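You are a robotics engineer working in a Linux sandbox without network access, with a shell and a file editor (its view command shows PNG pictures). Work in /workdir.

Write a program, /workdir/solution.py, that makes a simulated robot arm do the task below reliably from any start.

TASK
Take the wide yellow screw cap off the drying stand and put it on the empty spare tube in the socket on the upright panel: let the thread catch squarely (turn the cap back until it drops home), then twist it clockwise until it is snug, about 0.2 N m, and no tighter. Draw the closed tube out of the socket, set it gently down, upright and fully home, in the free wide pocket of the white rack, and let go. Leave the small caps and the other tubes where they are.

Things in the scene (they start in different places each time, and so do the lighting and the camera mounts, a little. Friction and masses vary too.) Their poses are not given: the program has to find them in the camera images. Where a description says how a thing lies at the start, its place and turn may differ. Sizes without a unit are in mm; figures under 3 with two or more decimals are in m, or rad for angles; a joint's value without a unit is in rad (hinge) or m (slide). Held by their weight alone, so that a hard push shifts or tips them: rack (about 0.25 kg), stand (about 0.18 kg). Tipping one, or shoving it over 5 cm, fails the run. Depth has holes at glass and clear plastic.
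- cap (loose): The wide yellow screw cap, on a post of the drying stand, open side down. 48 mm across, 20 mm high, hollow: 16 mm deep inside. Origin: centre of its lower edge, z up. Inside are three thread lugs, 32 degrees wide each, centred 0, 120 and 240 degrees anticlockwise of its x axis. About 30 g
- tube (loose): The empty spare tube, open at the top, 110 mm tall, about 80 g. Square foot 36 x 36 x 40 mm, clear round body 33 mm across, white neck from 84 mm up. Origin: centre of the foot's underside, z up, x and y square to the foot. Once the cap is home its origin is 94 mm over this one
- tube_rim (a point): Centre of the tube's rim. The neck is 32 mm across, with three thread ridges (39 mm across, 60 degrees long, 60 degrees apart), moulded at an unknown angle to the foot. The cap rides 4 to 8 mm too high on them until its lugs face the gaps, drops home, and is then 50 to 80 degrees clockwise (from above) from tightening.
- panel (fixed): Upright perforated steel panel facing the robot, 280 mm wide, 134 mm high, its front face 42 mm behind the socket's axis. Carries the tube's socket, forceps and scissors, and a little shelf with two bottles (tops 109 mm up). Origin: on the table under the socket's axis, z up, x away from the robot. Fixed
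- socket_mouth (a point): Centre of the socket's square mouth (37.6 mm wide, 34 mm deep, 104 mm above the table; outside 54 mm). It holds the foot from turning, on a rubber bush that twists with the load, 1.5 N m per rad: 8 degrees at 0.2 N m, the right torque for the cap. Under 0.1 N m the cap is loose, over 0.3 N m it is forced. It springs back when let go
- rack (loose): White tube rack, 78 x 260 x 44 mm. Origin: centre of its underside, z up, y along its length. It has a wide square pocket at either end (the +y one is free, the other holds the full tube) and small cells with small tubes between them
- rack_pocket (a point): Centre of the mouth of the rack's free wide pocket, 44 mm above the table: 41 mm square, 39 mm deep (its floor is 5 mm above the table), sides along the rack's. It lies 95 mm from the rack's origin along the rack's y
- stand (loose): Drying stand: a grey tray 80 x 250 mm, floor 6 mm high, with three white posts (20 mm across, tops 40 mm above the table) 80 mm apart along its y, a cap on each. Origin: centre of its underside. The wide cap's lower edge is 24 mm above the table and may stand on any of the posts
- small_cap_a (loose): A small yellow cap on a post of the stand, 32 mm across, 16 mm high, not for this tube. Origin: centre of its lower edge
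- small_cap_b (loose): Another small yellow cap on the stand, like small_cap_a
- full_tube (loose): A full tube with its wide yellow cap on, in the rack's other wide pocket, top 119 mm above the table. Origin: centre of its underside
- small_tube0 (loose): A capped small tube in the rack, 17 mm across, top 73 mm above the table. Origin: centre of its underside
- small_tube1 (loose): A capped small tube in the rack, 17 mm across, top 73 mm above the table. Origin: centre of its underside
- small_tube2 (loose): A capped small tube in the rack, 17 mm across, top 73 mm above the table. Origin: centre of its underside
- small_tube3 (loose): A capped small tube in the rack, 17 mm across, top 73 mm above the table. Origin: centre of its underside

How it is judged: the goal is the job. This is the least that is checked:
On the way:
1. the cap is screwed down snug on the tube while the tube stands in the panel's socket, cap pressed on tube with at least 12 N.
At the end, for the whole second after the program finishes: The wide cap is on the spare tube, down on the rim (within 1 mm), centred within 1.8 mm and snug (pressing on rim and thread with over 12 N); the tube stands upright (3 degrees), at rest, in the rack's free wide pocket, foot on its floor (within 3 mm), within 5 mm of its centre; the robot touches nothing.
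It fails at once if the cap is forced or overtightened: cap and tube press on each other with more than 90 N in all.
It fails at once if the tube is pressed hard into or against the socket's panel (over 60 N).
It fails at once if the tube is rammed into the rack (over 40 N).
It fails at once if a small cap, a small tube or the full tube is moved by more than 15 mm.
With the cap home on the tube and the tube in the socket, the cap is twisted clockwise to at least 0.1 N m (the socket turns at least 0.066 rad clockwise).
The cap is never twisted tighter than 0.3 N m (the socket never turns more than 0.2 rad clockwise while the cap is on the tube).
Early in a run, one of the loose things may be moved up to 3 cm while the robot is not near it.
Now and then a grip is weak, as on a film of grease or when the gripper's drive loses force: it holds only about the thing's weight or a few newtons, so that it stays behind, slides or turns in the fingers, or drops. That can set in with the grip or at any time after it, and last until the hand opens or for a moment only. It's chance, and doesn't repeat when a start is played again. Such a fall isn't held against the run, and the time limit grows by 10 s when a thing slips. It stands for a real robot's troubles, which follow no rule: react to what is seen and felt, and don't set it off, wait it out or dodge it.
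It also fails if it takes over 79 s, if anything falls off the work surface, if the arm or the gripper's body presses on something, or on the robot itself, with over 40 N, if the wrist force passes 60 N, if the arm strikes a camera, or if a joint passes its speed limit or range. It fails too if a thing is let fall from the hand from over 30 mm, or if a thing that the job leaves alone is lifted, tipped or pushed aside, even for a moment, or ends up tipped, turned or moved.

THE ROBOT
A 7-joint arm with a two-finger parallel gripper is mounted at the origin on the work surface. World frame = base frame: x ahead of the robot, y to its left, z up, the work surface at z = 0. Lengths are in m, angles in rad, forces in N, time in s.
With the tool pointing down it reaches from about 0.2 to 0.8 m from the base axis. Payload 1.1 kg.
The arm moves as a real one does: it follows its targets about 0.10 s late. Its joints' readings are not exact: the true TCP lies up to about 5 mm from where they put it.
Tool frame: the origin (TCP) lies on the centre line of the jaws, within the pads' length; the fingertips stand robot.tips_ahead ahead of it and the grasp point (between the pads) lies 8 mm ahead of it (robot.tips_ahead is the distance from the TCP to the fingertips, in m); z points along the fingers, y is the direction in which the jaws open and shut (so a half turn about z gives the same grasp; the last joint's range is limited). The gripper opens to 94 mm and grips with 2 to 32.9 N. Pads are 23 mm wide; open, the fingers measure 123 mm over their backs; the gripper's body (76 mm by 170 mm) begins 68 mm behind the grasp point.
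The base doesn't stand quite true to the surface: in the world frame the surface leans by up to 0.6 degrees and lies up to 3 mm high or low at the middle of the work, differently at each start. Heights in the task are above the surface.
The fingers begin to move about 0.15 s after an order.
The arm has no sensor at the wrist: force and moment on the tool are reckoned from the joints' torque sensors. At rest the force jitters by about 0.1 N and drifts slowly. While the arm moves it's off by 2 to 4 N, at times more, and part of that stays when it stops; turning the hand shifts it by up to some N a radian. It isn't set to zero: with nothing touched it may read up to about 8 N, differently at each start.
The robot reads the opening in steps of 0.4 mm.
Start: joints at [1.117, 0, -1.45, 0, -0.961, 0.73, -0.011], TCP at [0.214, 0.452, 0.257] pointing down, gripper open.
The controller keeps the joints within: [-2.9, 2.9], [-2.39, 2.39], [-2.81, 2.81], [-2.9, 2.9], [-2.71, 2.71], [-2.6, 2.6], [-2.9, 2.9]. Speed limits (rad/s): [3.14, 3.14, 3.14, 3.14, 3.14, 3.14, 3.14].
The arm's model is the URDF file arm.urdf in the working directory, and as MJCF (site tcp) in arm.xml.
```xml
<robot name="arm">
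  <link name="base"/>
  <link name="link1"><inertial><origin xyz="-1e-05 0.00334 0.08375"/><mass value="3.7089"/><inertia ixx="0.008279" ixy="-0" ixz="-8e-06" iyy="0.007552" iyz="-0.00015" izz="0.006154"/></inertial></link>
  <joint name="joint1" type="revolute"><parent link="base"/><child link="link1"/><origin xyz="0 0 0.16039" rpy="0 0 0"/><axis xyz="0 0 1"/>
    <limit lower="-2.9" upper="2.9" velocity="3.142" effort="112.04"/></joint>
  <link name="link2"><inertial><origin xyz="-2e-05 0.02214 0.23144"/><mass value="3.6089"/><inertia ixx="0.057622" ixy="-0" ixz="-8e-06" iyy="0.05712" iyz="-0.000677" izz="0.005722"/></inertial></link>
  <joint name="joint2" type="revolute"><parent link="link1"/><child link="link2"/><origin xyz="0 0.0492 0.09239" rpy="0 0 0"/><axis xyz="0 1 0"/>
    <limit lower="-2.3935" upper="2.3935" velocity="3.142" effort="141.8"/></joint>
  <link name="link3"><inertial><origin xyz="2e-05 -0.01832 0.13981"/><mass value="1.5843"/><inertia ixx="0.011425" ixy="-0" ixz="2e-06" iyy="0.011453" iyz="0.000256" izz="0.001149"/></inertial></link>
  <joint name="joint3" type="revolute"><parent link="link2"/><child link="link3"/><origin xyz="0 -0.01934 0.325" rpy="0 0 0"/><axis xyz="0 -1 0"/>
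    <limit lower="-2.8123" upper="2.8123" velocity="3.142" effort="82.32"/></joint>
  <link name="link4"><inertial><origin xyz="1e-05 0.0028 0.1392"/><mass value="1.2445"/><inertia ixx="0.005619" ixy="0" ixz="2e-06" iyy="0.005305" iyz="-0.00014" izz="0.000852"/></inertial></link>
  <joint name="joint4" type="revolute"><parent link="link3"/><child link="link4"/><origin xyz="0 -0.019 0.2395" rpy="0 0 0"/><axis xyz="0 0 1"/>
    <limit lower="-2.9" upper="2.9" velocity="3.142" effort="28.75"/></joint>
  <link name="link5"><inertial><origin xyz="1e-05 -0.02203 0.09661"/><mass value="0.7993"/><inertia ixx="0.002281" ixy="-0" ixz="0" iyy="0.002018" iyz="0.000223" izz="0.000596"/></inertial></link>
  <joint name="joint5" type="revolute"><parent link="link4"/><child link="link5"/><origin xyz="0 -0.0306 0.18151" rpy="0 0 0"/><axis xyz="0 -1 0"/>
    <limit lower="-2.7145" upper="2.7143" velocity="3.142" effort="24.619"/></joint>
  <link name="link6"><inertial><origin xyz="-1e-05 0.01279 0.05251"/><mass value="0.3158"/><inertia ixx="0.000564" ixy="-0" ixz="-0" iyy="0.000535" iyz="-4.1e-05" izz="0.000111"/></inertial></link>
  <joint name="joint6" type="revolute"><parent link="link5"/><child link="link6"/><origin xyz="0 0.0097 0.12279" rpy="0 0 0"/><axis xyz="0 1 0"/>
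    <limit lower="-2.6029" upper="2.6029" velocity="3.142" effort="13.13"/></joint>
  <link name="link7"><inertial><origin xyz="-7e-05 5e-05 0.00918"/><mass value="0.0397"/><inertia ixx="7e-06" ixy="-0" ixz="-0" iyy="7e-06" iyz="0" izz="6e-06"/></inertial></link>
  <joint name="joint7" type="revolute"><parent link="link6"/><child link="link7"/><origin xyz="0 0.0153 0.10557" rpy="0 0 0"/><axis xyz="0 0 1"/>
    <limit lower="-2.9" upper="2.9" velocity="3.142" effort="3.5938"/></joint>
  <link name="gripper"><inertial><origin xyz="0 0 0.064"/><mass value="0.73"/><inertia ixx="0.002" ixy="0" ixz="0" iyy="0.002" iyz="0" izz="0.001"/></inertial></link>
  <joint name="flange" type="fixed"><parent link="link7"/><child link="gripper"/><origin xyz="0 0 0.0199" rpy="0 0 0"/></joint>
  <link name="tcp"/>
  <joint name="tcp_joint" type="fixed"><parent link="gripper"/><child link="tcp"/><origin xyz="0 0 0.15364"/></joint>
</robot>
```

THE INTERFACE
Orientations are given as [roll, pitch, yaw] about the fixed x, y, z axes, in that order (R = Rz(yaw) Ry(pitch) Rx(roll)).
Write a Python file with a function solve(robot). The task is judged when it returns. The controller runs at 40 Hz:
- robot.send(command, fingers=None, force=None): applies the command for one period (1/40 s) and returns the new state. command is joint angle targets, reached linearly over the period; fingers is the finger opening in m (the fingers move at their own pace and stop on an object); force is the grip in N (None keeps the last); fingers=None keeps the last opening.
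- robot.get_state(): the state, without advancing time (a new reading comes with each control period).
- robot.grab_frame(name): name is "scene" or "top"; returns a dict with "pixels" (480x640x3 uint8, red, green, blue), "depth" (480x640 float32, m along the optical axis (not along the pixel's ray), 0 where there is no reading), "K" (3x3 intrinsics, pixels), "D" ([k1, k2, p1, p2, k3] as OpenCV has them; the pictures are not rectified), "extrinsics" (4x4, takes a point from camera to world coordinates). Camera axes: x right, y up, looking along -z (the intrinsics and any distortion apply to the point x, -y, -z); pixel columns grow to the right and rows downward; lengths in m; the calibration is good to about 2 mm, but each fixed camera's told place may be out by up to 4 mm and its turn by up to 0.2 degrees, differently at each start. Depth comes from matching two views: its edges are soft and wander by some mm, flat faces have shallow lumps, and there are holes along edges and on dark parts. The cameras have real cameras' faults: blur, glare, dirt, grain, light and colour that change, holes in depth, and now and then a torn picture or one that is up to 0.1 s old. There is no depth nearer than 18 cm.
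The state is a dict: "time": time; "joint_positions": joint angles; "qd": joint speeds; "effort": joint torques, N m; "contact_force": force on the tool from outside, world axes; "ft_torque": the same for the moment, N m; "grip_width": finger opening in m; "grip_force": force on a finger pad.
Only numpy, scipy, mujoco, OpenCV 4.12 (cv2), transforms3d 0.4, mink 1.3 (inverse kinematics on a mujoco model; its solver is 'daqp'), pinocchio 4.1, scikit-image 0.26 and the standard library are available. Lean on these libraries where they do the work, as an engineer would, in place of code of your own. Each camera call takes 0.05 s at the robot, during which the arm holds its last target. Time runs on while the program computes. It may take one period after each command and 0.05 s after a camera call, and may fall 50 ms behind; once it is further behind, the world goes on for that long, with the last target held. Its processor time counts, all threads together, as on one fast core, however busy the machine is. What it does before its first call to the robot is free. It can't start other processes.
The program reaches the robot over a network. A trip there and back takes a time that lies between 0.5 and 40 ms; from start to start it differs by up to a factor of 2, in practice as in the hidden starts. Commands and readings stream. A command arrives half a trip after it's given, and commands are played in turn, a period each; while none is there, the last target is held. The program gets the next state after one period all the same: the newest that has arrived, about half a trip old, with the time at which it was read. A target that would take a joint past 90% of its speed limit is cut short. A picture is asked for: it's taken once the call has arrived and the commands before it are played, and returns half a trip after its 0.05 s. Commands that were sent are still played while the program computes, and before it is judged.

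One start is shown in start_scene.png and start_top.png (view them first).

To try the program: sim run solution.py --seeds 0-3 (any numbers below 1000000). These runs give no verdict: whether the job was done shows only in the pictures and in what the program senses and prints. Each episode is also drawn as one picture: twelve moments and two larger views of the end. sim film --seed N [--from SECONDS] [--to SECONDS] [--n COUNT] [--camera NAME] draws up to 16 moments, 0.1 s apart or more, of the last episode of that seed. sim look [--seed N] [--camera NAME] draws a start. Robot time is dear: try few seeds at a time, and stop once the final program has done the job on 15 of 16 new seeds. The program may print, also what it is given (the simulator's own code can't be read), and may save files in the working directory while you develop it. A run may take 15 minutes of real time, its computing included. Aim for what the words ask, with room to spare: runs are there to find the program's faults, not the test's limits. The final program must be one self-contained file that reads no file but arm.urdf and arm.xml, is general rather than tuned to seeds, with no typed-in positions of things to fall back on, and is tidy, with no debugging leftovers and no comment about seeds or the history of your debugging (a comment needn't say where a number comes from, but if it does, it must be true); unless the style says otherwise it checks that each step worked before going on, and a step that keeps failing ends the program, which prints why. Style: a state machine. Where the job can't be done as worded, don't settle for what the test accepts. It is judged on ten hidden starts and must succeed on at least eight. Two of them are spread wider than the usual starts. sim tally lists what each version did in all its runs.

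View /workdir/start_scene.png

View /workdir/start_top.png

```bash
cd /workdir; ls -la; cat arm.xml; sim --help; sim run --help; nproc; python -V
```

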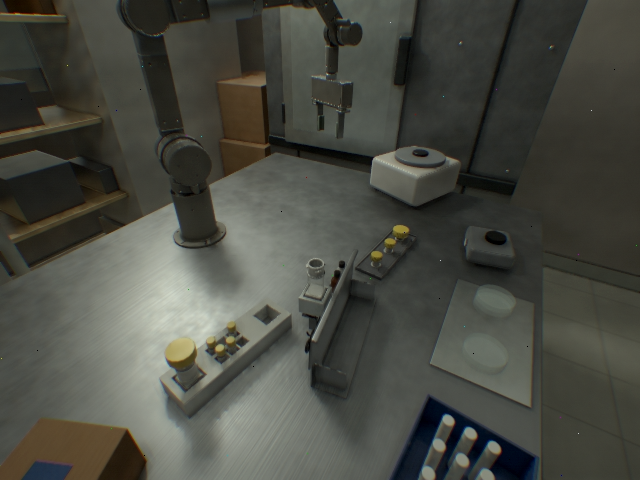

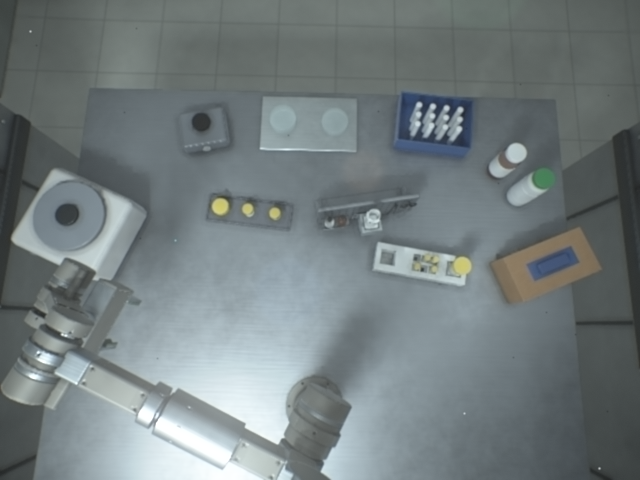

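```text
total 652
drwxr-xr-x  3 agent agent   4096 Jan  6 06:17 .
drwxr-xr-x 23 root  root    4096 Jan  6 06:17 ..
-rw-r--r--  1 agent agent   3451 Jan  1  1970 arm.urdf
-rw-r--r--  1 agent agent   2389 Jan  1  1970 arm.xml
drwxr-xr-x  2 agent agent   4096 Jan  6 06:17 pics
-rw-r--r--  1 agent agent 351467 Jan  1  1970 start_scene.png
-rw-r--r--  1 agent agent 291660 Jan  1  1970 start_top.png
<mujoco model="arm">
  <compiler angle="radian" eulerseq="XYZ"/>
  <worldbody>
    <body name="link1" pos="0 0 0.16039" euler="0 0 0">
      <joint name="joint1" axis="0 0 1" range="-2.9 2.9" armature="2.5"/>
      <inertial pos="-1e-05 0.00334 0.08375" mass="3.7089" fullinertia="0.008279 0.007552 0.006154 -0 -8e-06 -0.00015"/>
      <body name="link2" pos="0 0.0492 0.09239" euler="0 0 0">
        <joint name="joint2" axis="0 1 0" range="-2.3935 2.3935" armature="4.04"/>
        <inertial pos="-2e-05 0.02214 0.23144" mass="3.6089" fullinertia="0.057622 0.05712 0.005722 -0 -8e-06 -0.000677"/>
        <body name="link3" pos="0 -0.01934 0.325" euler="0 0 0">
          <joint name="joint3" axis="0 -1 0" range="-2.8123 2.8123" armature="1.55"/>
          <inertial pos="2e-05 -0.01832 0.13981" mass="1.5843" fullinertia="0.011425 0.011453 0.001149 -0 2e-06 0.000256"/>
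          <body name="link4" pos="0 -0.019 0.2395" euler="0 0 0">
            <joint name="joint4" axis="0 0 1" range="-2.9 2.9" armature="0.352"/>
            <inertial pos="1e-05 0.0028 0.1392" mass="1.2445" fullinertia="0.005619 0.005305 0.000852 0 2e-06 -0.00014"/>
            <body name="link5" pos="0 -0.0306 0.18151" euler="0 0 0">
              <joint name="joint5" axis="0 -1 0" range="-2.7145 2.7143" armature="0.211"/>
              <inertial pos="1e-05 -0.02203 0.09661" mass="0.7993" fullinertia="0.002281 0.002018 0.000596 -0 0 0.000223"/>
              <body name="link6" pos="0 0.0097 0.12279" euler="0 0 0">
                <joint name="joint6" axis="0 1 0" range="-2.6029 2.6029" armature="0.103"/>
                <inertial pos="-1e-05 0.01279 0.05251" mass="0.3158" fullinertia="0.000564 0.000535 0.000111 -0 -0 -4.1e-05"/>
                <body name="link7" pos="0 0.0153 0.10557" euler="0 0 0">
                  <joint name="joint7" axis="0 0 1" range="-2.9 2.9" armature="0.00653"/>
                  <inertial pos="-7e-05 5e-05 0.00918" mass="0.0397" fullinertia="7e-06 7e-06 6e-06 -0 -0 0"/>
                  <body name="gripper" pos="0 0 0.0199" euler="0 0 0">
                    <inertial pos="0 0 0.064" mass="0.73" diaginertia="0.002 0.002 0.001"/>
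                    <site name="tcp" pos="0 0 0.15364"/>
                  </body>
                </body>
              </body>
            </body>
          </body>
        </body>
      </body>
    </body>
  </worldbody>
</mujoco>usage: sim [-h] {run,look,film,tally} ...

positional arguments:
  {run,look,film,tally}

options:
  -h, --help            show this help message and exit
usage: sim run [-h] [--seeds SEEDS] [--film] program

positional arguments:
  program

options:
  -h, --help     show this help message and exit
  --seeds SEEDS
  --film
4
Python 3.13.15
```

```bash
cd /workdir; mkdir -p data; cat > cap.py <<'E'
import numpy as np, pickle, time, glob
def solve(robot):
    print([a for a in dir(robot) if not a.startswith('_')], robot.tips_ahead)
    s=robot.get_state(); print(s)
    fr={n:[robot.grab_frame(n) for _ in range(6)] for n in ('top','scene')}
    print(robot.get_state()['time'])
    for n in fr:
        f=fr[n][0]; print(n,f['K'],f['D'],f['extrinsics'],f.keys())
    k=len(glob.glob('data/c*.pkl'))
    pickle.dump(fr,open('data/c_%d.pkl'%(int(abs(fr['top'][0]['extrinsics'][0,3])*1e7)),'wb'))
E
sim run cap.py --seeds 0-1; ls -la data pics; sim look --help; sim film --help
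```

```text
seed 0: ran (2.21 s)
  peaks (forces smoothed over 0.04 s; joint_speed as a share of its limit): {'wrist_N': 0.01, 'joint_speed': 0.0}
  printed:
    ['IKError', 'get_state', 'grab_frame', 'send', 'tips_ahead'] 0.019
    {'time': 0.0, 'joint_positions': array([ 1.11749622e+00,  9.79028474e-04, -1.45151054e+00,  9.77228106e-05,
           -9.61323089e-01,  7.29583612e-01, -1.04903221e-02]), 'qd': array([-0.00361931, -0.00155889, -0.00277066, -0.00017831,  0.00148416,
            0.00573698,  0.00052678]), 'effort': array([  0.13717372, -17.0870595 ,  21.16493588,  -0.36223984,
             0.65394564,   0.70869225,   0.17486222]), 'contact_force': array([ 1.57587197,  1.7126705 , -2.78476442]), 'ft_torque': array([ 0.37908194, -0.16944931,  0.10802223]), 'grip_force': 0.0, 'grip_width': 0.093835}
    0.9
    top [[436.02666667   0.         319.5       ]
     [  0.         436.02666667 239.5       ]
     [  0.           0.           1.        ]] [-0.05  0.06  0.    0.    0.  ] [[-0.0240738   0.97765538 -0.20883107  0.21609347]
     [-0.99968109 -0.02513564 -0.00243199 -0.02410416]
     [-0.00762675  0.20870593  0.9779487   1.24477009]
     [ 0.          0.          0.          1.        ]] dict_keys(['pixels', 'depth', 'K', 'D', 'extrinsics'])
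    scene [[329.51111111   0.         319.5       ]
     [  0.         329.51111111 239.5       ]
     [  0.           0.           1.        ]] [-0.0091  0.0116  0.      0.      0.    ] [[ 0.87791567 -0.28263781  0.38649703  0.75579488]
     [ 0.4788043   0.51274075 -0.71263129 -0.58164942]
     [ 0.00324377  0.81068662  0.58547134  0.59187287]
     [ 0.          0.          0.          1.        ]] dict_keys(['pixels', 'depth', 'K', 'D', 'extrinsics'])
seed 1: ran (2.13 s)
  peaks (forces smoothed over 0.04 s; joint_speed as a share of its limit): {'wrist_N': 0.02, 'joint_speed': 0.0}
  printed:
    ['IKError', 'get_state', 'grab_frame', 'send', 'tips_ahead'] 0.019
    {'time': 0.0, 'joint_positions': array([ 1.11750677e+00,  9.78488703e-04, -1.45152836e+00,  9.42787926e-05,
           -9.61322708e-01,  7.29605937e-01, -1.05025706e-02]), 'qd': array([-0.00303422, -0.00030037,  0.00381714,  0.00302384,  0.0013959 ,
            0.0017543 ,  0.00185968]), 'effort': array([  0.18468393, -20.15949752,  16.61358744,  -0.14507939,
             1.98568819,  -0.27007914,   0.19487953]), 'contact_force': array([-0.10857581, -2.57113959, -0.74340816]), 'ft_torque': array([-0.01198181, -0.05275414,  0.13975094]), 'grip_force': 0.0, 'grip_width': 0.093835}
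    0.8167
    top [[436.02666667   0.         319.5       ]
     [  0.         436.02666667 239.5       ]
     [  0.           0.           1.        ]] [-0.05  0.06  0.    0.    0.  ] [[-4.01592973e-02  9.77194903e-01 -2.08512233e-01  2.11331062e-01]
     [-9.99165875e-01 -4.08198941e-02  1.13569830e-03 -6.66421015e-03]
     [-7.40164868e-03  2.08383917e-01  9.78019099e-01  1.26664150e+00]
     [ 0.00000000e+00  0.00000000e+00  0.00000000e+00  1.00000000e+00]] dict_keys(['pixels', 'depth', 'K', 'D', 'extrinsics'])
    scene [[329.51111111   0.         319.5       ]
     [  0.         329.51111111 239.5       ]
     [  0.           0.           1.        ]] [-0.0091  0.0116  0.      0.      0.    ] [[ 8.84031987e-01 -2.52175395e-01  3.93567042e-01  7.62206348e-01]
     [ 4.67426013e-01  4.78027102e-01 -7.43641723e-01 -6.00041165e-01]
     [-6.07567518e-04  8.41366543e-01  5.40464588e-01  5.53580564e-01]
     [ 0.00000000e+00  0.00000000e+00  0.00000000e+00  1.00000000e+00]] dict_keys(['pixels', 'depth', 'K', 'D', 'extrinsics'])
2 run
data:
total 50424
drwxr-xr-x 2 agent agent     4096 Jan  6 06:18 .
drwxr-xr-x 4 agent agent     4096 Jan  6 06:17 ..
-rw-r--r-- 1 agent agent 25810346 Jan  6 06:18 c_2113310.pkl
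-rw-r--r-- 1 agent agent 25810346 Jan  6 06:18 c_2160934.pkl

pics:
total 8
drwxr-xr-x 2 agent agent 4096 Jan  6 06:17 .
drwxr-xr-x 4 agent agent 4096 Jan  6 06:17 ..
usage: sim look [-h] [--seed SEED] [--camera CAMERA]

options:
  -h, --help       show this help message and exit
  --seed SEED
  --camera CAMERA
usage: sim film [-h] [--seed SEED] [--from START] [--to STOP] [--n N]
                [--camera CAMERA]

options:
  -h, --help       show this help message and exit
  --seed SEED
  --from START
  --to STOP
  --n N
  --camera CAMERA
```

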